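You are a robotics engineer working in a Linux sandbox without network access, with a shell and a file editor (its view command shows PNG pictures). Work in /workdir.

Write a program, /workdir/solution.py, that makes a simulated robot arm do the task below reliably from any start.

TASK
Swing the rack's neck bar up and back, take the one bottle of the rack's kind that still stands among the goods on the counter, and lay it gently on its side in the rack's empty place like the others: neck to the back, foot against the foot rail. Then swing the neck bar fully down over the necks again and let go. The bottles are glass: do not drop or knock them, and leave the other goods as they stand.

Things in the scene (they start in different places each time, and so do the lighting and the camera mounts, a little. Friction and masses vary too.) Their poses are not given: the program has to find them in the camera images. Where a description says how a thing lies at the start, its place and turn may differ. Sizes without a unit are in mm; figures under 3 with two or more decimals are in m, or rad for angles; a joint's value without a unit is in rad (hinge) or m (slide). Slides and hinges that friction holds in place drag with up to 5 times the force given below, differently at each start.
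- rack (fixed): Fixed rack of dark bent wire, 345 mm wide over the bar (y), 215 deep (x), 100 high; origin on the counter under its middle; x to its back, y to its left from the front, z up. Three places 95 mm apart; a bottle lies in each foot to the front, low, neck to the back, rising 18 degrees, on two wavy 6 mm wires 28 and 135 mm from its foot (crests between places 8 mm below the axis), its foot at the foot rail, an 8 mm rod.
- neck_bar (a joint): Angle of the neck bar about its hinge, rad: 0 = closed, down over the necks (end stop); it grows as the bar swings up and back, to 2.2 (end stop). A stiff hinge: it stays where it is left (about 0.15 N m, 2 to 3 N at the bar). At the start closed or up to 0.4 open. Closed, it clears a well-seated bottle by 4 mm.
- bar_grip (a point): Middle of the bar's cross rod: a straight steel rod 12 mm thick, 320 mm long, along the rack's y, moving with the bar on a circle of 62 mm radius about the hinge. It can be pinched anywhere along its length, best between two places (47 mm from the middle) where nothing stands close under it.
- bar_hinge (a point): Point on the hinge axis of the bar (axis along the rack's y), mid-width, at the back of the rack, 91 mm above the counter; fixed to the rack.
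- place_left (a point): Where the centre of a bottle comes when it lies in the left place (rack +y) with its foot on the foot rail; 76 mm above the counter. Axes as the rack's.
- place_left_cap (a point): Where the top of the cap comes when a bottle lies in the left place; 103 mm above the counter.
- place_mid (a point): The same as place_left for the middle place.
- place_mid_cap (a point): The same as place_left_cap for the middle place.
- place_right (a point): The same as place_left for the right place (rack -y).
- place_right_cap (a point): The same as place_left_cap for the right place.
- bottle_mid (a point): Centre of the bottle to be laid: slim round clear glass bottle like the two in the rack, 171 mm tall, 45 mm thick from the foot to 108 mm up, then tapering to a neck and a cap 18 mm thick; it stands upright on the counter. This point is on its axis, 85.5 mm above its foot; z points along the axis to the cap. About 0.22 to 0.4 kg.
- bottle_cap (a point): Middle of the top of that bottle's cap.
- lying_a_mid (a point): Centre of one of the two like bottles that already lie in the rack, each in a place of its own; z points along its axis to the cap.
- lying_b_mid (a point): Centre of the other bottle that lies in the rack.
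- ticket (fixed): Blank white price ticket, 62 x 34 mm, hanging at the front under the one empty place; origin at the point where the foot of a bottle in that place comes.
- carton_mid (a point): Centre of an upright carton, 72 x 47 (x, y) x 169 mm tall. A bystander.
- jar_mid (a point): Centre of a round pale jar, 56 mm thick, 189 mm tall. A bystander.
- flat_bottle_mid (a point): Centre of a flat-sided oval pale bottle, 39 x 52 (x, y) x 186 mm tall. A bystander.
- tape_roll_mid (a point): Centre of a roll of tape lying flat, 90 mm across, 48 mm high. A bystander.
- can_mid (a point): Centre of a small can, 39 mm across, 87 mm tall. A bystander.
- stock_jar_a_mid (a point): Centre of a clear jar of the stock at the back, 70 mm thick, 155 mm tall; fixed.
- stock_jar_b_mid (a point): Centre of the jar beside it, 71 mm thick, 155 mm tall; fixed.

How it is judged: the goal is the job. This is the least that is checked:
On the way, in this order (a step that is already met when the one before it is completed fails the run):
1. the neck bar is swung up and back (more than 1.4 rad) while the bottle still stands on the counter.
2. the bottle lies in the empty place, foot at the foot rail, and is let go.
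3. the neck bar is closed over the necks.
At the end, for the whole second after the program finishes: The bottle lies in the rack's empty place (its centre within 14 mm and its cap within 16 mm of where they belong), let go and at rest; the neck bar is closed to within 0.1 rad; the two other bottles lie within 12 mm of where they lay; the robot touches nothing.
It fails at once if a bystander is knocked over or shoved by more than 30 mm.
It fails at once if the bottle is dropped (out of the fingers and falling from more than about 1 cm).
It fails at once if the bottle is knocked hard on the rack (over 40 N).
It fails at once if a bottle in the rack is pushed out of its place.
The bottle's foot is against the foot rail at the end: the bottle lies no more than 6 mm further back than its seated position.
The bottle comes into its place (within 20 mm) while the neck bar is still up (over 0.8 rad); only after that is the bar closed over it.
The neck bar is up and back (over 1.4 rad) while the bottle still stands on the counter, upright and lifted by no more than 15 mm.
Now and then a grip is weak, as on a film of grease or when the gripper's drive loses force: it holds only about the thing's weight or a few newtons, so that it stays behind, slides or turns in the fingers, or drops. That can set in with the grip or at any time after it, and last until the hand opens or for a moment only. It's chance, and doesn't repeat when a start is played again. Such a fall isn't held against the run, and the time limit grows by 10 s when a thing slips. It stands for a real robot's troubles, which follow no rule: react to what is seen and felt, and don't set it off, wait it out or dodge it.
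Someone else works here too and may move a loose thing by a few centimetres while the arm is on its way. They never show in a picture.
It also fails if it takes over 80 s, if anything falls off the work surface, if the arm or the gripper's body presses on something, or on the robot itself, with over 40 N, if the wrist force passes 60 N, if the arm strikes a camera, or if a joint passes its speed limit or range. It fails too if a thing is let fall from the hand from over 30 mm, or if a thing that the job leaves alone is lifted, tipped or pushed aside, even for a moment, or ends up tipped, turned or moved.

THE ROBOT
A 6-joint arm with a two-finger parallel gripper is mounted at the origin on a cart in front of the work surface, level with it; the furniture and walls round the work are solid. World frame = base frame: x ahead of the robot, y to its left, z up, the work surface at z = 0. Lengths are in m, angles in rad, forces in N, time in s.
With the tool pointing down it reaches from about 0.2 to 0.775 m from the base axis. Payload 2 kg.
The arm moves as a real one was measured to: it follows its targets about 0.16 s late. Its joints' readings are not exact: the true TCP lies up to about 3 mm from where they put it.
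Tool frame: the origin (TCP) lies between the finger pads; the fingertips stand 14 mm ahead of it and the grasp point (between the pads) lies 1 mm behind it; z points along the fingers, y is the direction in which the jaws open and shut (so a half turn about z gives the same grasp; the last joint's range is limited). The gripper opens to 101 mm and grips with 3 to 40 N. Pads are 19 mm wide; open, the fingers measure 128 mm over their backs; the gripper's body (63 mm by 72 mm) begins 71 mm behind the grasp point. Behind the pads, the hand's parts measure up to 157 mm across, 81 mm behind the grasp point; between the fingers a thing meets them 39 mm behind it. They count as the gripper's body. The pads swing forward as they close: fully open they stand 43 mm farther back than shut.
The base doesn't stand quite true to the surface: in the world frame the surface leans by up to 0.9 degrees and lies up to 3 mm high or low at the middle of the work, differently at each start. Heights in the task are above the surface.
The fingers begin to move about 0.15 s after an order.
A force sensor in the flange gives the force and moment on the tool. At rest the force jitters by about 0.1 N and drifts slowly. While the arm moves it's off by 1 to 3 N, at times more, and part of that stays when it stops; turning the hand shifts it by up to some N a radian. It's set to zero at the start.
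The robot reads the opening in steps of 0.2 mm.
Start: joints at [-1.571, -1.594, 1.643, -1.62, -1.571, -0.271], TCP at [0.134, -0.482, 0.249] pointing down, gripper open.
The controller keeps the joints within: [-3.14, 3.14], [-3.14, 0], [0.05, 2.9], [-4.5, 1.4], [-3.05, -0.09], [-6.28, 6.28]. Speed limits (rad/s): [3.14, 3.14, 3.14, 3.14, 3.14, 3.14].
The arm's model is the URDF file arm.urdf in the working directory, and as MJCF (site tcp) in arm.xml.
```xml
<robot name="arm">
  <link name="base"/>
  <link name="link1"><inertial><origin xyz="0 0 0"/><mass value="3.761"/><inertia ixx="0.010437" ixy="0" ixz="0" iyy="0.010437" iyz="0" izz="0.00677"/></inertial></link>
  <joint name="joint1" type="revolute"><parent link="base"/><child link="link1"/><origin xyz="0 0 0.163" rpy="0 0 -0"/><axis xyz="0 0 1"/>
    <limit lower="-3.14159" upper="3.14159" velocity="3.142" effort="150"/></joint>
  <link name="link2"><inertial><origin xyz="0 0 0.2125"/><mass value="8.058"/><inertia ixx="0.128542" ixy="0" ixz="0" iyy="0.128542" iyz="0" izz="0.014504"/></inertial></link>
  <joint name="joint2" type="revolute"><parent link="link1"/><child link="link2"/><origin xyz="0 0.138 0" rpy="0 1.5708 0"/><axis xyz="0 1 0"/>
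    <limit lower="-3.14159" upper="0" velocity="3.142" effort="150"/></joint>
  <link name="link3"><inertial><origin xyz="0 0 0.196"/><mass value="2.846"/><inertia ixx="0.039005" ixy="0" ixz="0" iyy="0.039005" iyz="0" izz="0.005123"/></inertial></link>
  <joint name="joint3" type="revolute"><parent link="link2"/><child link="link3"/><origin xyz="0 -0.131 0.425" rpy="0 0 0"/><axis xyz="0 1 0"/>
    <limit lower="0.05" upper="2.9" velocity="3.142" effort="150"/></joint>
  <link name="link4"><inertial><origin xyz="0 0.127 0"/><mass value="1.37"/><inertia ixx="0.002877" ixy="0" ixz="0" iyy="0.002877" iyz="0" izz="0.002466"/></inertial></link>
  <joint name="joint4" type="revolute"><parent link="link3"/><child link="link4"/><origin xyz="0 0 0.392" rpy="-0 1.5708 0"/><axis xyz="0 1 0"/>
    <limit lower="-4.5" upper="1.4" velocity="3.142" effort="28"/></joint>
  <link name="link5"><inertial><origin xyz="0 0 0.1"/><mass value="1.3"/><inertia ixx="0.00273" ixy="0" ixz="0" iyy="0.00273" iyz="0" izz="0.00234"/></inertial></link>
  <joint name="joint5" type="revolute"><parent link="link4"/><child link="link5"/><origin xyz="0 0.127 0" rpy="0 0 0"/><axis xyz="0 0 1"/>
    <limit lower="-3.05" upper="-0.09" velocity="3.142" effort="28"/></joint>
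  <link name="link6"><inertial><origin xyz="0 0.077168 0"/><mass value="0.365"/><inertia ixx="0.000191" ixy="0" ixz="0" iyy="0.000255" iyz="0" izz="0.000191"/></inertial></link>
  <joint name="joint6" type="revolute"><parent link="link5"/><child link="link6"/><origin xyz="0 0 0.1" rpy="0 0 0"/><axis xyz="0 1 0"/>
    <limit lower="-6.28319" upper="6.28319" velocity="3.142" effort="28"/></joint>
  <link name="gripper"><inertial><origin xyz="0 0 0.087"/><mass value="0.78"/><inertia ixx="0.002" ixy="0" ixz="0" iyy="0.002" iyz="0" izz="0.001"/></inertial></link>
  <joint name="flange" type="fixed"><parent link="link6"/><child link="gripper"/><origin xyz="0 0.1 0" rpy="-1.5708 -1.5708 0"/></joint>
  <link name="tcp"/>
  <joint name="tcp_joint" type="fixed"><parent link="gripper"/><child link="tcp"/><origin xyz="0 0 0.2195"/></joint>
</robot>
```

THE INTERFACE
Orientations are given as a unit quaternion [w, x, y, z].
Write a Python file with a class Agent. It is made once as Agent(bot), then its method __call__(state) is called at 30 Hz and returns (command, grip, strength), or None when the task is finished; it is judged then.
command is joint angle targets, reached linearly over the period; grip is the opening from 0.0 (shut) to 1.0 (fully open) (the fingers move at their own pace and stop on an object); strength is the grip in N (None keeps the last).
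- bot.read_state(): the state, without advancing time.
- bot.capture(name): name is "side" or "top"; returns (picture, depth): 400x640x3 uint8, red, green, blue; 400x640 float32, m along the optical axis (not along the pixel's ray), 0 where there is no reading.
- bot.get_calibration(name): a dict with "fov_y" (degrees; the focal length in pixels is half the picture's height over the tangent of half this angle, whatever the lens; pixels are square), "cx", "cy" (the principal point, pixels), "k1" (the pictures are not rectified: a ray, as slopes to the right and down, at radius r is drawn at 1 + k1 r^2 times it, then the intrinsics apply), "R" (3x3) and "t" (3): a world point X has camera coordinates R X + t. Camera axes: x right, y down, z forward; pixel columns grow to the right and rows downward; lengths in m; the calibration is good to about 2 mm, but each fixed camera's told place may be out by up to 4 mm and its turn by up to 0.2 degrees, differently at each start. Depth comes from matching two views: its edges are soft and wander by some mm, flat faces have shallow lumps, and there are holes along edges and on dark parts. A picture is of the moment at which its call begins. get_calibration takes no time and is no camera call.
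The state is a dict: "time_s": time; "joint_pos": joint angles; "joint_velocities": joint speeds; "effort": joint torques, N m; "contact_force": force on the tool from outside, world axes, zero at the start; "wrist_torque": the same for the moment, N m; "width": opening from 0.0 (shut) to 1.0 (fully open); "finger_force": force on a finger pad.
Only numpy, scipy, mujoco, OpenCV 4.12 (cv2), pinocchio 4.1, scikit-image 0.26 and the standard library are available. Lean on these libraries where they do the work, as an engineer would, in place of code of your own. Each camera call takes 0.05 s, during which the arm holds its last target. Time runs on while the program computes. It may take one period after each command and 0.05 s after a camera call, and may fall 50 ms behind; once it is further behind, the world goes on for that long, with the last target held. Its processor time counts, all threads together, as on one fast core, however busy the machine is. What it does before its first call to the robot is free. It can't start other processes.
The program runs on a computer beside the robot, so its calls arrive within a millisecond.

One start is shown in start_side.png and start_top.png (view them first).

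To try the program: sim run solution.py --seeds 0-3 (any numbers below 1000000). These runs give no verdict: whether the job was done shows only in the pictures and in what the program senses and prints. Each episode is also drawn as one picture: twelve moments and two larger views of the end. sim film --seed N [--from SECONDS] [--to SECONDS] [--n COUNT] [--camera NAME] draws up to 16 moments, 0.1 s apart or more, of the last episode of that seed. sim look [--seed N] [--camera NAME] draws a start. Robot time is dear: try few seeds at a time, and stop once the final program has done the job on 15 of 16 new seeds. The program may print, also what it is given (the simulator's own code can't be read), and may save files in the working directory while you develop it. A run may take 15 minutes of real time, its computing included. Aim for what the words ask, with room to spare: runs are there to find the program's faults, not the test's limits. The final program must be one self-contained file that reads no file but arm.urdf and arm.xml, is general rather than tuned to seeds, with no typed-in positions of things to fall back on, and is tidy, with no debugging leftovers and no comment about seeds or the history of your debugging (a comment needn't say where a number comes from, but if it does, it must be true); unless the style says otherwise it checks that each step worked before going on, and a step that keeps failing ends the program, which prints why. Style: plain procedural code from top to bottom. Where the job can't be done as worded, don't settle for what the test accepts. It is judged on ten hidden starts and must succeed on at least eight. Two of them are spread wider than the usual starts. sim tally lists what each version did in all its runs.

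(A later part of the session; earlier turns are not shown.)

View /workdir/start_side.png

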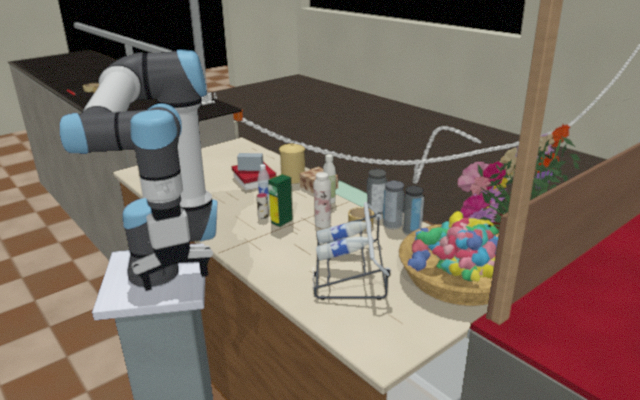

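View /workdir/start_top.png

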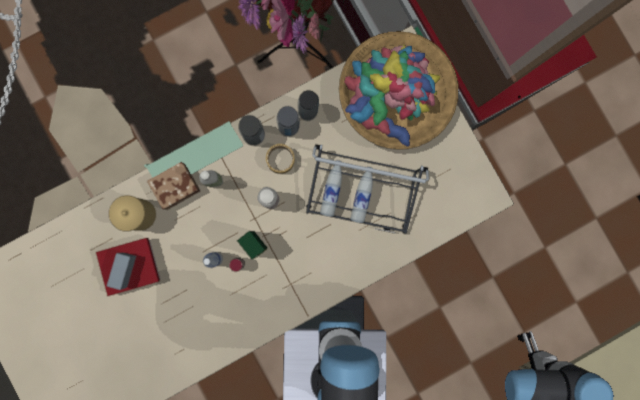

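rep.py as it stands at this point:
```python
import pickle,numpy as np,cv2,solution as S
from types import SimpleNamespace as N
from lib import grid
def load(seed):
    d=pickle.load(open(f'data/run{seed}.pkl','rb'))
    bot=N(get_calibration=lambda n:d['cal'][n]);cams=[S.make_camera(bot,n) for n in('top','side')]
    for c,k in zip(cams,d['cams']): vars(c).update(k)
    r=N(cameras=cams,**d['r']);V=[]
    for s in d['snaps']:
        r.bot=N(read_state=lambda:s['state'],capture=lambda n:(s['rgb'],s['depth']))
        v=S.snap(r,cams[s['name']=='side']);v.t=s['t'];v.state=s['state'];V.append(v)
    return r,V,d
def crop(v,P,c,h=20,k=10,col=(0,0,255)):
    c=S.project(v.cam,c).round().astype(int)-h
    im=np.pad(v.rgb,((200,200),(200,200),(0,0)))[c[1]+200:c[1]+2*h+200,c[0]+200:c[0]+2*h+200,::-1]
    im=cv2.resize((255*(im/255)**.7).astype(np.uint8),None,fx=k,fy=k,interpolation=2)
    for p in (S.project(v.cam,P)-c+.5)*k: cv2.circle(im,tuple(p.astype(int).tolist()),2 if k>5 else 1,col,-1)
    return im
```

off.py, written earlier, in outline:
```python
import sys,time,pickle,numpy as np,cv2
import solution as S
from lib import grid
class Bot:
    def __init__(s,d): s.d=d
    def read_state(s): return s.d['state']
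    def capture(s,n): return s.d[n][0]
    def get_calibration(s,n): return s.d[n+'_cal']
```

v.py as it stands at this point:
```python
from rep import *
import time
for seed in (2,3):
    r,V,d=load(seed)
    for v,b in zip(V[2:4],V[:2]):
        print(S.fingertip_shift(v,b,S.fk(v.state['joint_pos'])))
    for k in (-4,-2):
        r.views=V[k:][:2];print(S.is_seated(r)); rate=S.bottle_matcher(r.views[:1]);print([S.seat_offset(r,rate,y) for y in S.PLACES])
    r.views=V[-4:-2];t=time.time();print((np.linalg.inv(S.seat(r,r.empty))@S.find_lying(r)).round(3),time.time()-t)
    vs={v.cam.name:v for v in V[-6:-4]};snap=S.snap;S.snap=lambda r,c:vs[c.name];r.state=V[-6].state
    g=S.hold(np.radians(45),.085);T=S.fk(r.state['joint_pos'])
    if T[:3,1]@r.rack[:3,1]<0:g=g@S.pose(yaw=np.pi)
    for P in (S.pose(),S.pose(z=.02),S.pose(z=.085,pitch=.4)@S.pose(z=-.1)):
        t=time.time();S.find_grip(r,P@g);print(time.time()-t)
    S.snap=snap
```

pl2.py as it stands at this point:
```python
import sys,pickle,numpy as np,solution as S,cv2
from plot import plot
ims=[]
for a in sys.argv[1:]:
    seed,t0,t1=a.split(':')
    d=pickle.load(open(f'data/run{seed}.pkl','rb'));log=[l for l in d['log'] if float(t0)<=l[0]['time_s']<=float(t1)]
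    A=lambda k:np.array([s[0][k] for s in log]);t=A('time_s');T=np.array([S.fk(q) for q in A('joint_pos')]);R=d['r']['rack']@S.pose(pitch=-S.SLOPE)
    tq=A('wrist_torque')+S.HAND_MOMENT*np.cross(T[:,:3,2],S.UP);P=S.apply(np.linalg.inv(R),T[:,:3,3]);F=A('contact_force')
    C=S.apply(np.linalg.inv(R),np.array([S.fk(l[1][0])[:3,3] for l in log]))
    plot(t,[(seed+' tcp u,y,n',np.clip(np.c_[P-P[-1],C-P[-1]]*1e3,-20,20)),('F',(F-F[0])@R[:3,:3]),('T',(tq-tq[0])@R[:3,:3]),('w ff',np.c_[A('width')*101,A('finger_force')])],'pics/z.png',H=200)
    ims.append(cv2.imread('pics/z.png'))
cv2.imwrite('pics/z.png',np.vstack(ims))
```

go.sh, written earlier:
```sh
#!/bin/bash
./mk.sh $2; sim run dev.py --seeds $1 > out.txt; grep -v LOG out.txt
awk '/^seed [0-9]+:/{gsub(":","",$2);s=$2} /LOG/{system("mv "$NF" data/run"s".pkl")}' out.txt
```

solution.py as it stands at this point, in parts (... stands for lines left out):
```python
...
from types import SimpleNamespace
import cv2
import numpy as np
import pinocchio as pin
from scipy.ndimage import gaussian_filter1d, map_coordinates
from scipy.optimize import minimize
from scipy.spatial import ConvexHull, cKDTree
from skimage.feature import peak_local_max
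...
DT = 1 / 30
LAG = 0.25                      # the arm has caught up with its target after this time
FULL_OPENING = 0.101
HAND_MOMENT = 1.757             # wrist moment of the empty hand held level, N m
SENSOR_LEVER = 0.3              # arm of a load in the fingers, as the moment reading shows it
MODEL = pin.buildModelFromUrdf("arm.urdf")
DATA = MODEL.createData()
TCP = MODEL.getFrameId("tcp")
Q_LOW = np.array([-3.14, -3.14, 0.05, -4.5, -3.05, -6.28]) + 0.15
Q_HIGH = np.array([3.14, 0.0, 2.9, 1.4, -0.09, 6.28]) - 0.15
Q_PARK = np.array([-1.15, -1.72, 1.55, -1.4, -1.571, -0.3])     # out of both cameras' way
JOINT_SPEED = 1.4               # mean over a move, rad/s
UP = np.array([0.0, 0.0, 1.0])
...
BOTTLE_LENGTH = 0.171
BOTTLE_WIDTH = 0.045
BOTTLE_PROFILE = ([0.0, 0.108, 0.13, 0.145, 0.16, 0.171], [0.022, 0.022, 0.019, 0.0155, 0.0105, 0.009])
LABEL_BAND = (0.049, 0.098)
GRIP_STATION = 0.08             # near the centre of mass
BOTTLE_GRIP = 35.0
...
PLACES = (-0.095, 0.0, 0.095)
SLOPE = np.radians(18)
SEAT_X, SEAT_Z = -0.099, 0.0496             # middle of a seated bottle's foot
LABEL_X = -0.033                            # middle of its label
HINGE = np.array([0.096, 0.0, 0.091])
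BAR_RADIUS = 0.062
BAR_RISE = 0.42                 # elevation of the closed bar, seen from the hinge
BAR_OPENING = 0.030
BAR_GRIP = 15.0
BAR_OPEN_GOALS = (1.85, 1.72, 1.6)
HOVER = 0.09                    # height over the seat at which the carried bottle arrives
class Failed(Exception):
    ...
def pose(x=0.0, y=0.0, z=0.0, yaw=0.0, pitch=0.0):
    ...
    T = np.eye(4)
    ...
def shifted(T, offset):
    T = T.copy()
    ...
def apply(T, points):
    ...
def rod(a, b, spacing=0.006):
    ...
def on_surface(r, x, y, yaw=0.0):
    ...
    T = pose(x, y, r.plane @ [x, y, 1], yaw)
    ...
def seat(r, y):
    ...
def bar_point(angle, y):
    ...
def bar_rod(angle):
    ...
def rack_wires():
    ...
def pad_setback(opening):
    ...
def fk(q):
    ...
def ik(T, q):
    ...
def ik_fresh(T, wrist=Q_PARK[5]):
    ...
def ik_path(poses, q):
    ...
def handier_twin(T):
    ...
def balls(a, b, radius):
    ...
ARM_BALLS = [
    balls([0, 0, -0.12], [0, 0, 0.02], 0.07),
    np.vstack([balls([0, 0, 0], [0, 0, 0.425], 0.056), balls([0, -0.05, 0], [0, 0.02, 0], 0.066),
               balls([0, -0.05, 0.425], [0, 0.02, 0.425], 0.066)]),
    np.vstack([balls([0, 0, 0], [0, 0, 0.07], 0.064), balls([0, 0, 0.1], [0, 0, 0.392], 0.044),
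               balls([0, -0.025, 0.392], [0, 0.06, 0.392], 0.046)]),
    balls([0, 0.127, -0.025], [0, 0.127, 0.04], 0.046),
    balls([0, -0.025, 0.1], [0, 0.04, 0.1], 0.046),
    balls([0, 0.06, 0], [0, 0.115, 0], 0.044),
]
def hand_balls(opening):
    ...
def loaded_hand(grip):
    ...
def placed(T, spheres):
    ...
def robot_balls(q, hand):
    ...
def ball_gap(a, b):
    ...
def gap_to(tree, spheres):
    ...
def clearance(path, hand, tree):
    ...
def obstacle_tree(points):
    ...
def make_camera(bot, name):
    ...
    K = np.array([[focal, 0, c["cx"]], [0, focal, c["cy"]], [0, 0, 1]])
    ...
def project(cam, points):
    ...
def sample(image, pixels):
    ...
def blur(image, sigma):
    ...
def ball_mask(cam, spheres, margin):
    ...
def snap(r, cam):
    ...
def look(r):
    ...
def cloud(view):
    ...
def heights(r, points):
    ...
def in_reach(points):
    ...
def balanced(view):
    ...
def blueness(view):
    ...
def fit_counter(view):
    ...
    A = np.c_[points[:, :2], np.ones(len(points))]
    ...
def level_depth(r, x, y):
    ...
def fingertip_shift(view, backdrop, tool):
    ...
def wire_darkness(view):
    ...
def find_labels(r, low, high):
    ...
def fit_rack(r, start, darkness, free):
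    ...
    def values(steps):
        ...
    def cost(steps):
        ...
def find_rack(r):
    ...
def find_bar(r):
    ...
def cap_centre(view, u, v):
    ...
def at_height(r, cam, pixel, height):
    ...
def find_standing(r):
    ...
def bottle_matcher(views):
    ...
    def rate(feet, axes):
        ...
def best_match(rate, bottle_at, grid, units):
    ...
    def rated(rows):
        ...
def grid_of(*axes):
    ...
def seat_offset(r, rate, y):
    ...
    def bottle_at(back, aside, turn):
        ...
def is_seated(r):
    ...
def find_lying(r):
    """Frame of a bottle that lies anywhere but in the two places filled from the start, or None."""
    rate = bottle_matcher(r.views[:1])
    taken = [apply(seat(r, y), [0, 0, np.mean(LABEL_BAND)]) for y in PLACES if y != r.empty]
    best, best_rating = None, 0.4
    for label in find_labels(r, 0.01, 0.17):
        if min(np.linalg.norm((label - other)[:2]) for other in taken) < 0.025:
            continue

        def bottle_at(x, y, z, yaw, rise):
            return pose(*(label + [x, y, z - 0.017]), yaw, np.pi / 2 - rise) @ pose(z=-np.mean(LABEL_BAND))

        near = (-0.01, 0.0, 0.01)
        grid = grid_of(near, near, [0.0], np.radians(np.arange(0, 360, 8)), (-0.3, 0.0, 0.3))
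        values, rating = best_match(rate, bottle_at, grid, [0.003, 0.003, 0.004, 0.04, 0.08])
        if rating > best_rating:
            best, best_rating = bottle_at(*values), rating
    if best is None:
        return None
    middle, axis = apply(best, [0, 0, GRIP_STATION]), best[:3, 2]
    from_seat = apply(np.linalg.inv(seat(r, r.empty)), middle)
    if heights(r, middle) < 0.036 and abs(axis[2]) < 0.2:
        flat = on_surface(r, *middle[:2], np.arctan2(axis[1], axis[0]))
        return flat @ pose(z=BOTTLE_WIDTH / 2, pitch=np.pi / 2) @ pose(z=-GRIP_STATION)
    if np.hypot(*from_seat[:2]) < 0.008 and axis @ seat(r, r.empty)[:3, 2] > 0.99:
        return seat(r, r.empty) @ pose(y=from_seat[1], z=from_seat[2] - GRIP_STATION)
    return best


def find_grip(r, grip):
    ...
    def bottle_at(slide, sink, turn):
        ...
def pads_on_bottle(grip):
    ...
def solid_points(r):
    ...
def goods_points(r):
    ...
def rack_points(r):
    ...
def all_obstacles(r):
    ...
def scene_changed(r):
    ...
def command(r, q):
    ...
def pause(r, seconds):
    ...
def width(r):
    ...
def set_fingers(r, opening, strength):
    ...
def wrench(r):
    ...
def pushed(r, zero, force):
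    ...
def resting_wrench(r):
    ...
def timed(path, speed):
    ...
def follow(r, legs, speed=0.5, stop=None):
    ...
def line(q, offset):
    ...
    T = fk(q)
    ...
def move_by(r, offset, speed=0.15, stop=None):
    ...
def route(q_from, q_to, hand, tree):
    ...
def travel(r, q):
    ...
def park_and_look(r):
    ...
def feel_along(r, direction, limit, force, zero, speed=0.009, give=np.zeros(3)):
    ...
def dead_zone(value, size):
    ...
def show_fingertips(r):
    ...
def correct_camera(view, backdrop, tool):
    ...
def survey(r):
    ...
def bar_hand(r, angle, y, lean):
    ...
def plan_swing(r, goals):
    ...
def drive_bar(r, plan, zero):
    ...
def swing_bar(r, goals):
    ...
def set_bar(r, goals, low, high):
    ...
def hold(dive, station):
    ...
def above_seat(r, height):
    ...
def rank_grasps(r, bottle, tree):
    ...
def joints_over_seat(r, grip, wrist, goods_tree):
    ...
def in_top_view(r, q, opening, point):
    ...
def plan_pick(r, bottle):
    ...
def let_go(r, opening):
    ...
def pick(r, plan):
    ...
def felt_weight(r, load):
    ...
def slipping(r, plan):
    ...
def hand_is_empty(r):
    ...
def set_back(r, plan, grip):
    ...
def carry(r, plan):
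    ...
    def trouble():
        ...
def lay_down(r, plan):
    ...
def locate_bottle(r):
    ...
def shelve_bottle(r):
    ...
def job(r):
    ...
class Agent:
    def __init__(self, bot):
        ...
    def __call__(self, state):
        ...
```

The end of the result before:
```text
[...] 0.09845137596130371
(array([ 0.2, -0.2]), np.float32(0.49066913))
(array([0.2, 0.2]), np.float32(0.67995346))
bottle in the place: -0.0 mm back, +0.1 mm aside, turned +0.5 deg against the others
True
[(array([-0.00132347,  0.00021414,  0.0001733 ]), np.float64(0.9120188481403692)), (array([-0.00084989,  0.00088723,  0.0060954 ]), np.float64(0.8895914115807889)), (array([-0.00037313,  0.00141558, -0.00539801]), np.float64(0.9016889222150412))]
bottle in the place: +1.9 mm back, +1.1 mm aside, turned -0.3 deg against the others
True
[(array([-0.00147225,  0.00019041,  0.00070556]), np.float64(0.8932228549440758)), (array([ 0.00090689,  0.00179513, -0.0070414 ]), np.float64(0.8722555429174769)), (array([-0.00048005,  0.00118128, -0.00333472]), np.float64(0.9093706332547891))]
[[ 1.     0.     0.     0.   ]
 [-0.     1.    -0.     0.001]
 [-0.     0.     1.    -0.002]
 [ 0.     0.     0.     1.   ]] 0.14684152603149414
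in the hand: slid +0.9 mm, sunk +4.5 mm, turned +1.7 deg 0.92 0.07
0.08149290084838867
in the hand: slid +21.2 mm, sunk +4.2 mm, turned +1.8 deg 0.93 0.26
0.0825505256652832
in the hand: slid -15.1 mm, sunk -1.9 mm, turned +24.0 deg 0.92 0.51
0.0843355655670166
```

```bash
cd /workdir; cat > v.py <<'E'
from rep import *
import off,io,contextlib
bm=S.best_match
def spy(*a):
    x=bm(*a);print(a[1](*x[0])[:3,3].round(2),round(x[1],2),end=' ; ');return x
S.best_match=spy
for i in range(0,20,2):
    r=S.Agent(off.Bot(pickle.load(open(f'data/s{i}.pkl','rb')))).r
    with contextlib.redirect_stdout(io.StringIO()): S.survey(r)
    S.find_lying(r);print()
ims=[]
for seed in (2,3):
    r,V,d=load(seed)
    for v in (V[-6],V[-5],V[-8],V[-7]):
        T=S.fk(v.state['joint_pos']);w=v.state['width']*.101;b=S.pad_setback(w)
        C=np.array([[x,s*(w/2+y),z-b] for z in (0.015,-0.014) for x in (-0.0095, 0.0095) for y in (0, 0.013) for s in(-1,1)])
        P=S.apply(T,C)
        if w<.05:
            g=S.hold(np.radians(45),.085)
            if T[:3,1]@r.rack[:3,1]<0:g=g@S.pose(yaw=np.pi)
            P=np.vstack([P,S.apply(T@np.linalg.inv(g),S.rod([0,0,0],[0,0,.171],.01))])
        ims.append(crop(v,P,T[:3,3],35,7))
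cv2.imwrite('pics/z.png',grid(ims,4))
E
OMP_NUM_THREADS=1 python3 v.py
```

View /workdir/pics/z.png

```text
[ 0.87 -0.    0.04] 0.56 ; [ 0.73 -0.25  0.04] 0.56 ; 
[ 0.87 -0.    0.05] 0.57 ; [ 0.81 -0.1   0.09] 0.57 ; 
[ 0.77 -0.12  0.08] 0.55 ; [ 0.73 -0.24  0.03] 0.53 ; 
[ 0.78 -0.13  0.08] 0.54 ; [ 0.81 -0.11  0.09] 0.54 ; 
[ 0.77 -0.12  0.06] 0.55 ; [ 0.8  -0.1   0.07] 0.55 ; 
[ 0.77 -0.12  0.08] 0.55 ; [ 0.73 -0.24  0.04] 0.54 ; 
[0.87 0.   0.05] 0.57 ; [ 0.8  -0.1   0.08] 0.53 ; 
[ 0.77 -0.12  0.07] 0.54 ; [ 0.74 -0.24  0.03] 0.56 ; 
[ 0.86 -0.01  0.04] 0.56 ; [ 0.73 -0.25  0.04] 0.55 ; 
[ 0.78 -0.1   0.06] 0.53 ; [ 0.72 -0.24  0.04] 0.53 ;
```

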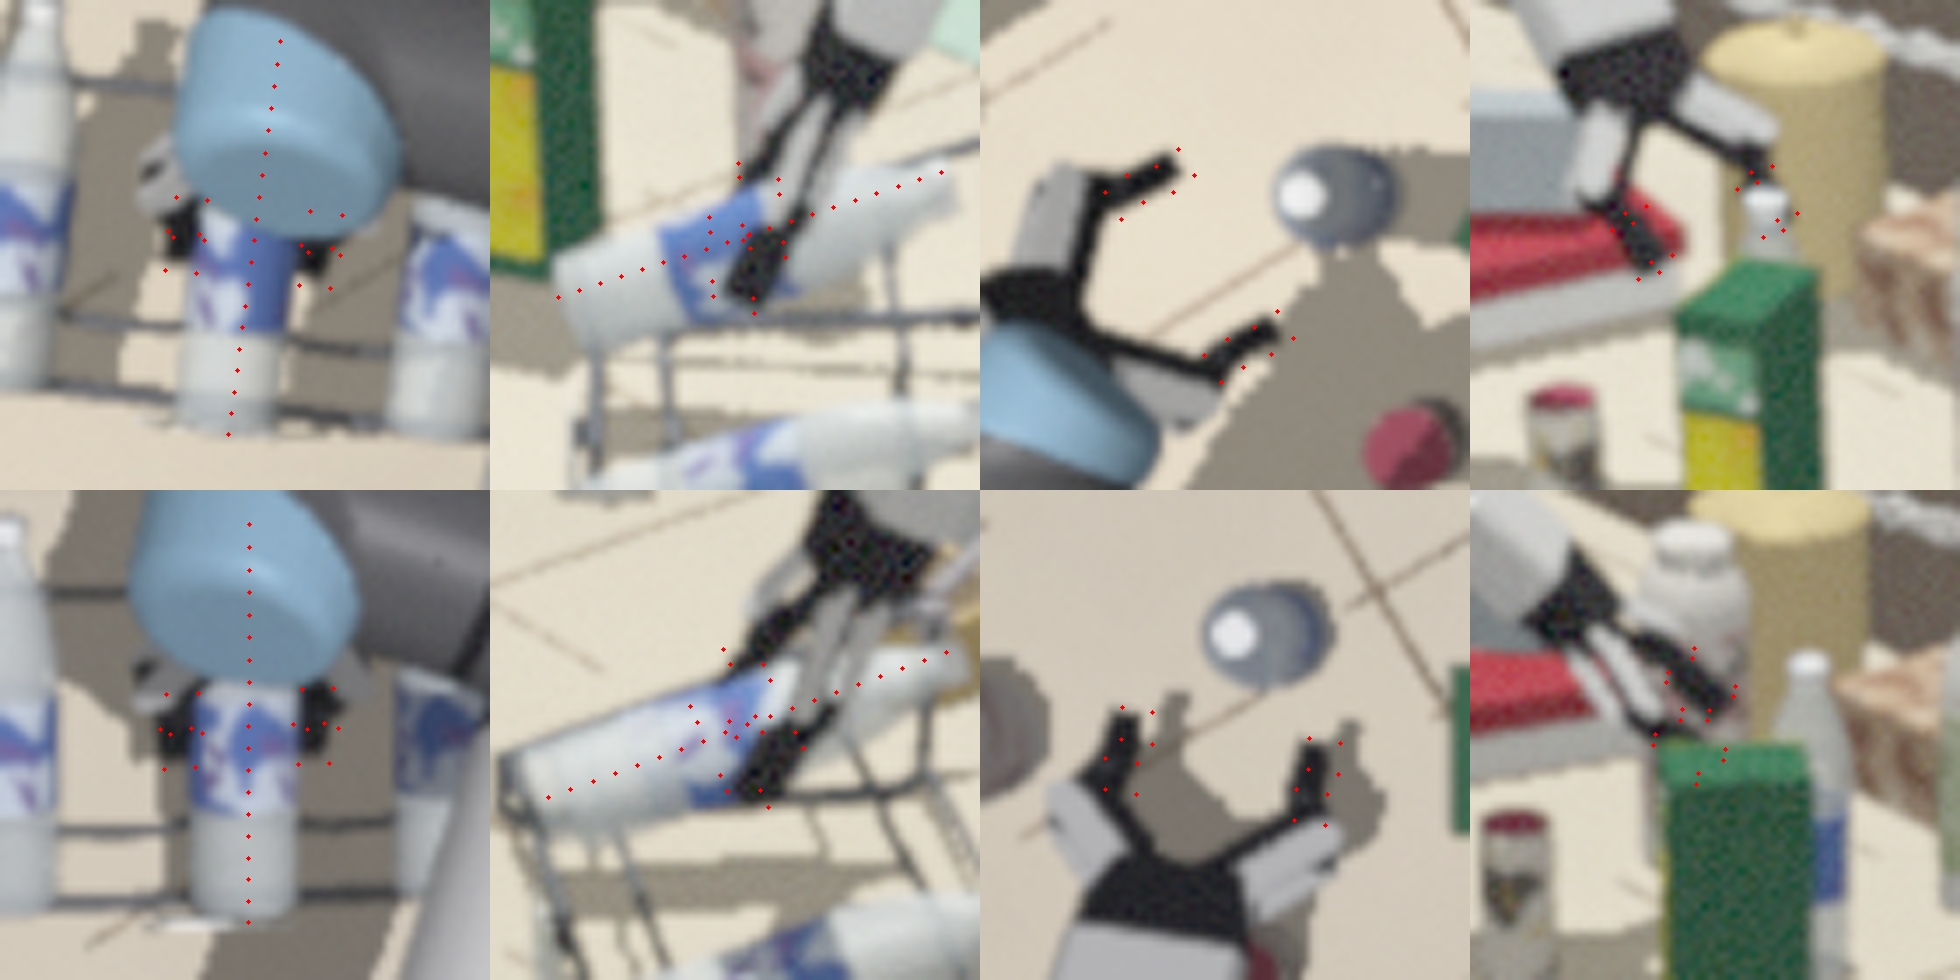

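```bash
cd /workdir; sed -i 's/best, best_rating = None, 0.4/best, best_rating = None, 0.62/' solution.py; ./go.sh 0,1,4,14
```

```text
seed 0: ran (44.42 s, 0.82 s of it while the program computed)
  peaks (forces smoothed over 0.04 s; joint_speed as a share of its limit): {'wrist_N': 20.76, 'joint_speed': 0.6}
  printed:
    [0.1] rack at (0.480, -0.024, 0.0016), yaw -23.5 deg, empty place at y = +0.095, match 0.30
    [1.9] top camera corrected by [-3.5  1.2 -0.2] mm, contrast 0.55
    [1.9] side camera corrected by [ 1.6 -1.1 -1.6] mm, contrast 0.61
    [1.9] rack at (0.478, -0.024, -0.0015), yaw -23.5 deg, empty place at y = +0.095, match 0.31
    [9.5] bar swung to 1.83 rad against 6.5 N [-1.1  0.4  2.6]
    [12.3] bar seen at 1.84 rad
    [12.3] grasp heading 0 deg, diving 63 deg, with 25 mm to spare
    [19.2] lifted 2.8 N, pads press with 34 N
    [21.9] in the hand: slid -3.3 mm, sunk +2.1 mm, turned +0.6 deg 1.03 0.04
    [29.2] felt 0.009496867317665683 0.008664036017446052 0.005050849252104114 [-0.0022 -0.0006 -0.0005]
    [32.2] bottle in the place: -1.4 mm back, +1.0 mm aside, turned -0.4 deg against the others
    [39.9] bar swung to -0.07 rad against 3.9 N [-0.5  0.2  2.6]
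    [43.0] bar seen at -0.14 rad
    [43.0] bottle in the place: -1.6 mm back, +0.3 mm aside, turned +0.2 deg against the others
    [43.0] done
seed 1: ran (43.4 s, 0.83 s of it while the program computed)
  peaks (forces smoothed over 0.04 s; joint_speed as a share of its limit): {'wrist_N': 21.44, 'joint_speed': 0.57}
  printed:
    [0.1] rack at (0.594, -0.052, -0.0085), yaw -5.2 deg, empty place at y = -0.095, match 0.26
    [1.9] top camera corrected by [ 1.7 -3.   0.1] mm, contrast 0.56
    [1.9] side camera corrected by [-3.8  1.2  1.1] mm, contrast 0.57
    [1.9] rack at (0.595, -0.054, -0.0045), yaw -5.2 deg, empty place at y = -0.095, match 0.28
    [8.1] bar swung to 1.83 rad against 6.5 N [-2.   0.2  5.2]
    [11.1] bar seen at 1.84 rad
    [11.1] grasp heading 30 deg, diving 45 deg, with 10 mm to spare
    [17.9] lifted 3.9 N, pads press with 34 N
    [21.2] in the hand: slid -1.6 mm, sunk +4.7 mm, turned +0.2 deg 0.82 0.03
    [28.2] felt 0.009815234961066621 0.006622059161423694 0.004187727374650452 [-0.0028 -0.0012  0.0015]
    [31.0] bottle in the place: -0.9 mm back, -1.2 mm aside, turned +0.7 deg against the others
    [38.9] bar swung to -0.07 rad against 6.7 N [-1.4  0.1  3.5]
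    [41.9] bar seen at 0.03 rad
    [41.9] bottle in the place: +2.2 mm back, +0.2 mm aside, turned +0.0 deg against the others
    [41.9] done
seed 4: ran (65.41 s, 1.18 s of it while the program computed)
  peaks (forces smoothed over 0.04 s; joint_speed as a share of its limit): {'wrist_N': 20.02, 'joint_speed': 0.62}
  printed:
    [0.1] rack at (0.536, 0.066, 0.0018), yaw 18.1 deg, empty place at y = -0.095, match 0.32
    [1.9] top camera corrected by [ 3.5 -0.7  0.2] mm, contrast 0.63
    [1.9] side camera corrected by [ 1.7 -0.6 -0.5] mm, contrast 0.52
    [1.9] rack at (0.539, 0.066, 0.0015), yaw 18.0 deg, empty place at y = -0.095, match 0.32
    [7.9] bar swung to 1.83 rad against 12.6 N [-0.7 -0.2  3.7]
    [11.2] bar seen at 1.80 rad
    [11.2] grasp heading 140 deg, diving 45 deg, with 22 mm to spare
    [18.0] lifted 3.3 N, pads press with 34 N
    [20.8] in the hand: slid -7.3 mm, sunk +9.7 mm, turned -5.8 deg 0.85 0.16
    [20.8] the bottle has shifted in the hand
    [30.4] felt 0.013961978662919807 None 0.0020930333198828648 [-0.001   0.0001 -0.0158]
    [34.5] bottle in the place: -22.8 mm back, +1.3 mm aside, turned -0.7 deg against the others
    [34.5] grasp heading 17 deg, diving 0 deg, with 14 mm to spare
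    [40.6] lifted 3.3 N, pads press with 34 N
    [41.5] in the hand: slid +1.0 mm, sunk +0.2 mm, turned -5.1 deg 0.92 0.03
    [49.8] felt 0.019295180539594243 0.010037446697253531 0.004431688849061942 [ 0.0068  0.0004 -0.0022]
    [52.7] bottle in the place: -0.7 mm back, -0.4 mm aside, turned +0.0 deg against the others
    [60.8] bar swung to -0.09 rad against 13.8 N [-3.2 -1.   4.7]
    [63.9] bar seen at 0.03 rad
    [63.9] bottle in the place: +0.1 mm back, +0.6 mm aside, turned -0.6 deg against the others
    [63.9] done
seed 14: ran (44.26 s, 0.79 s of it while the program computed)
  peaks (forces smoothed over 0.04 s; joint_speed as a share of its limit): {'wrist_N': 29.29, 'joint_speed': 0.56}
  printed:
    [0.1] rack at (0.560, 0.067, -0.0033), yaw 41.1 deg, empty place at y = +0.000, match 0.34
    [1.8] top camera corrected by [ 0.5 -1.8  0. ] mm, contrast 0.57
    [1.8] side camera corrected by [ 1.6 -0.   0.5] mm, contrast 0.69
    [1.8] rack at (0.561, 0.066, -0.0018), yaw 41.1 deg, empty place at y = +0.000, match 0.34
    [8.2] bar swung to 1.83 rad against 11.1 N [-0.8 -0.7  0.8]
    [11.4] bar seen at 1.84 rad
    [11.4] grasp heading 100 deg, diving 63 deg, with 11 mm to spare
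    [18.2] lifted 3.5 N, pads press with 34 N
    [20.8] in the hand: slid -12.2 mm, sunk -1.1 mm, turned +1.9 deg 0.58 0.08
    [28.3] felt 0.010931576518082508 0.009352937683241623 0.004432290348060417 [-0.0013 -0.0009 -0.0011]
    [31.4] bottle in the place: +0.0 mm back, -0.4 mm aside, turned +0.5 deg against the others
    [39.9] bar swung to -0.12 rad against 13.4 N [-2.2 -1.9  6.2]
    [42.8] bar seen at -0.00 rad
    [42.8] bottle in the place: -1.7 mm back, -1.1 mm aside, turned +1.0 deg against the others
    [42.8] done
seed 0 drawn, picture: /workdir/pics/film_27_0.png
seed 1 drawn, picture: /workdir/pics/film_27_1.png
seed 4 drawn, picture: /workdir/pics/film_27_4.png
seed 14 drawn, picture: /workdir/pics/film_27_14.png
4 run
```

```bash
cd /workdir; cat > v.py <<'E'
from rep import *
ims=[]
for seed,t,dive,stn in ((4,20.8,45,.08),(14,20.8,63,.08),(1,21.2,45,.08),(0,21.9,63,.08)):
    r,V,d=load(seed)
    vs=[v for v in V if abs(v.t-t)<.1]
    for v in vs:
        T=S.fk(v.state['joint_pos']);w=v.state['width']*.101;b=S.pad_setback(w)
        g=S.hold(np.radians(dive),stn)
        if T[:3,1]@r.rack[:3,1]<0:g=g@S.pose(yaw=np.pi)
        P=S.apply(T@np.linalg.inv(g),S.rod([0,0,0],[0,0,.171],.01));print(w,(np.linalg.inv(S.above_seat(r,.09))@T@np.linalg.inv(g))[:3,3].round(4))
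        ims.append(crop(v,P,T[:3,3],40,6))
        m=S.ball_mask(v.cam,v.body,.002);v.rgb=np.dstack([np.clip((S.blueness(v)+.1)/.4,0,1)**1.43*255]*3)*np.where(m[...,None],[1,.6,.6],1);ims.append(crop(v,P,T[:3,3],40,6))
cv2.imwrite('pics/z2.png',grid(ims,4))
E
python3 v.py; python3 pl2.py 4:22:30.6
```

View /workdir/pics/z2.png

View /workdir/pics/z.png

```text
0.043640416666666675 [-0.0006  0.0001  0.0002]
0.043640416666666675 [-0.0006  0.0001  0.0002]
0.04290696428571429 [-0.0005  0.0001  0.0122]
0.04290696428571429 [-0.0005  0.0001  0.0122]
0.0427236011904762 [-0.0005  0.      0.0001]
0.0427236011904762 [-0.0005  0.      0.0001]
0.043090327380952385 [-0.0006 -0.      0.0002]
0.043090327380952385 [-0.0006 -0.      0.0002]
```

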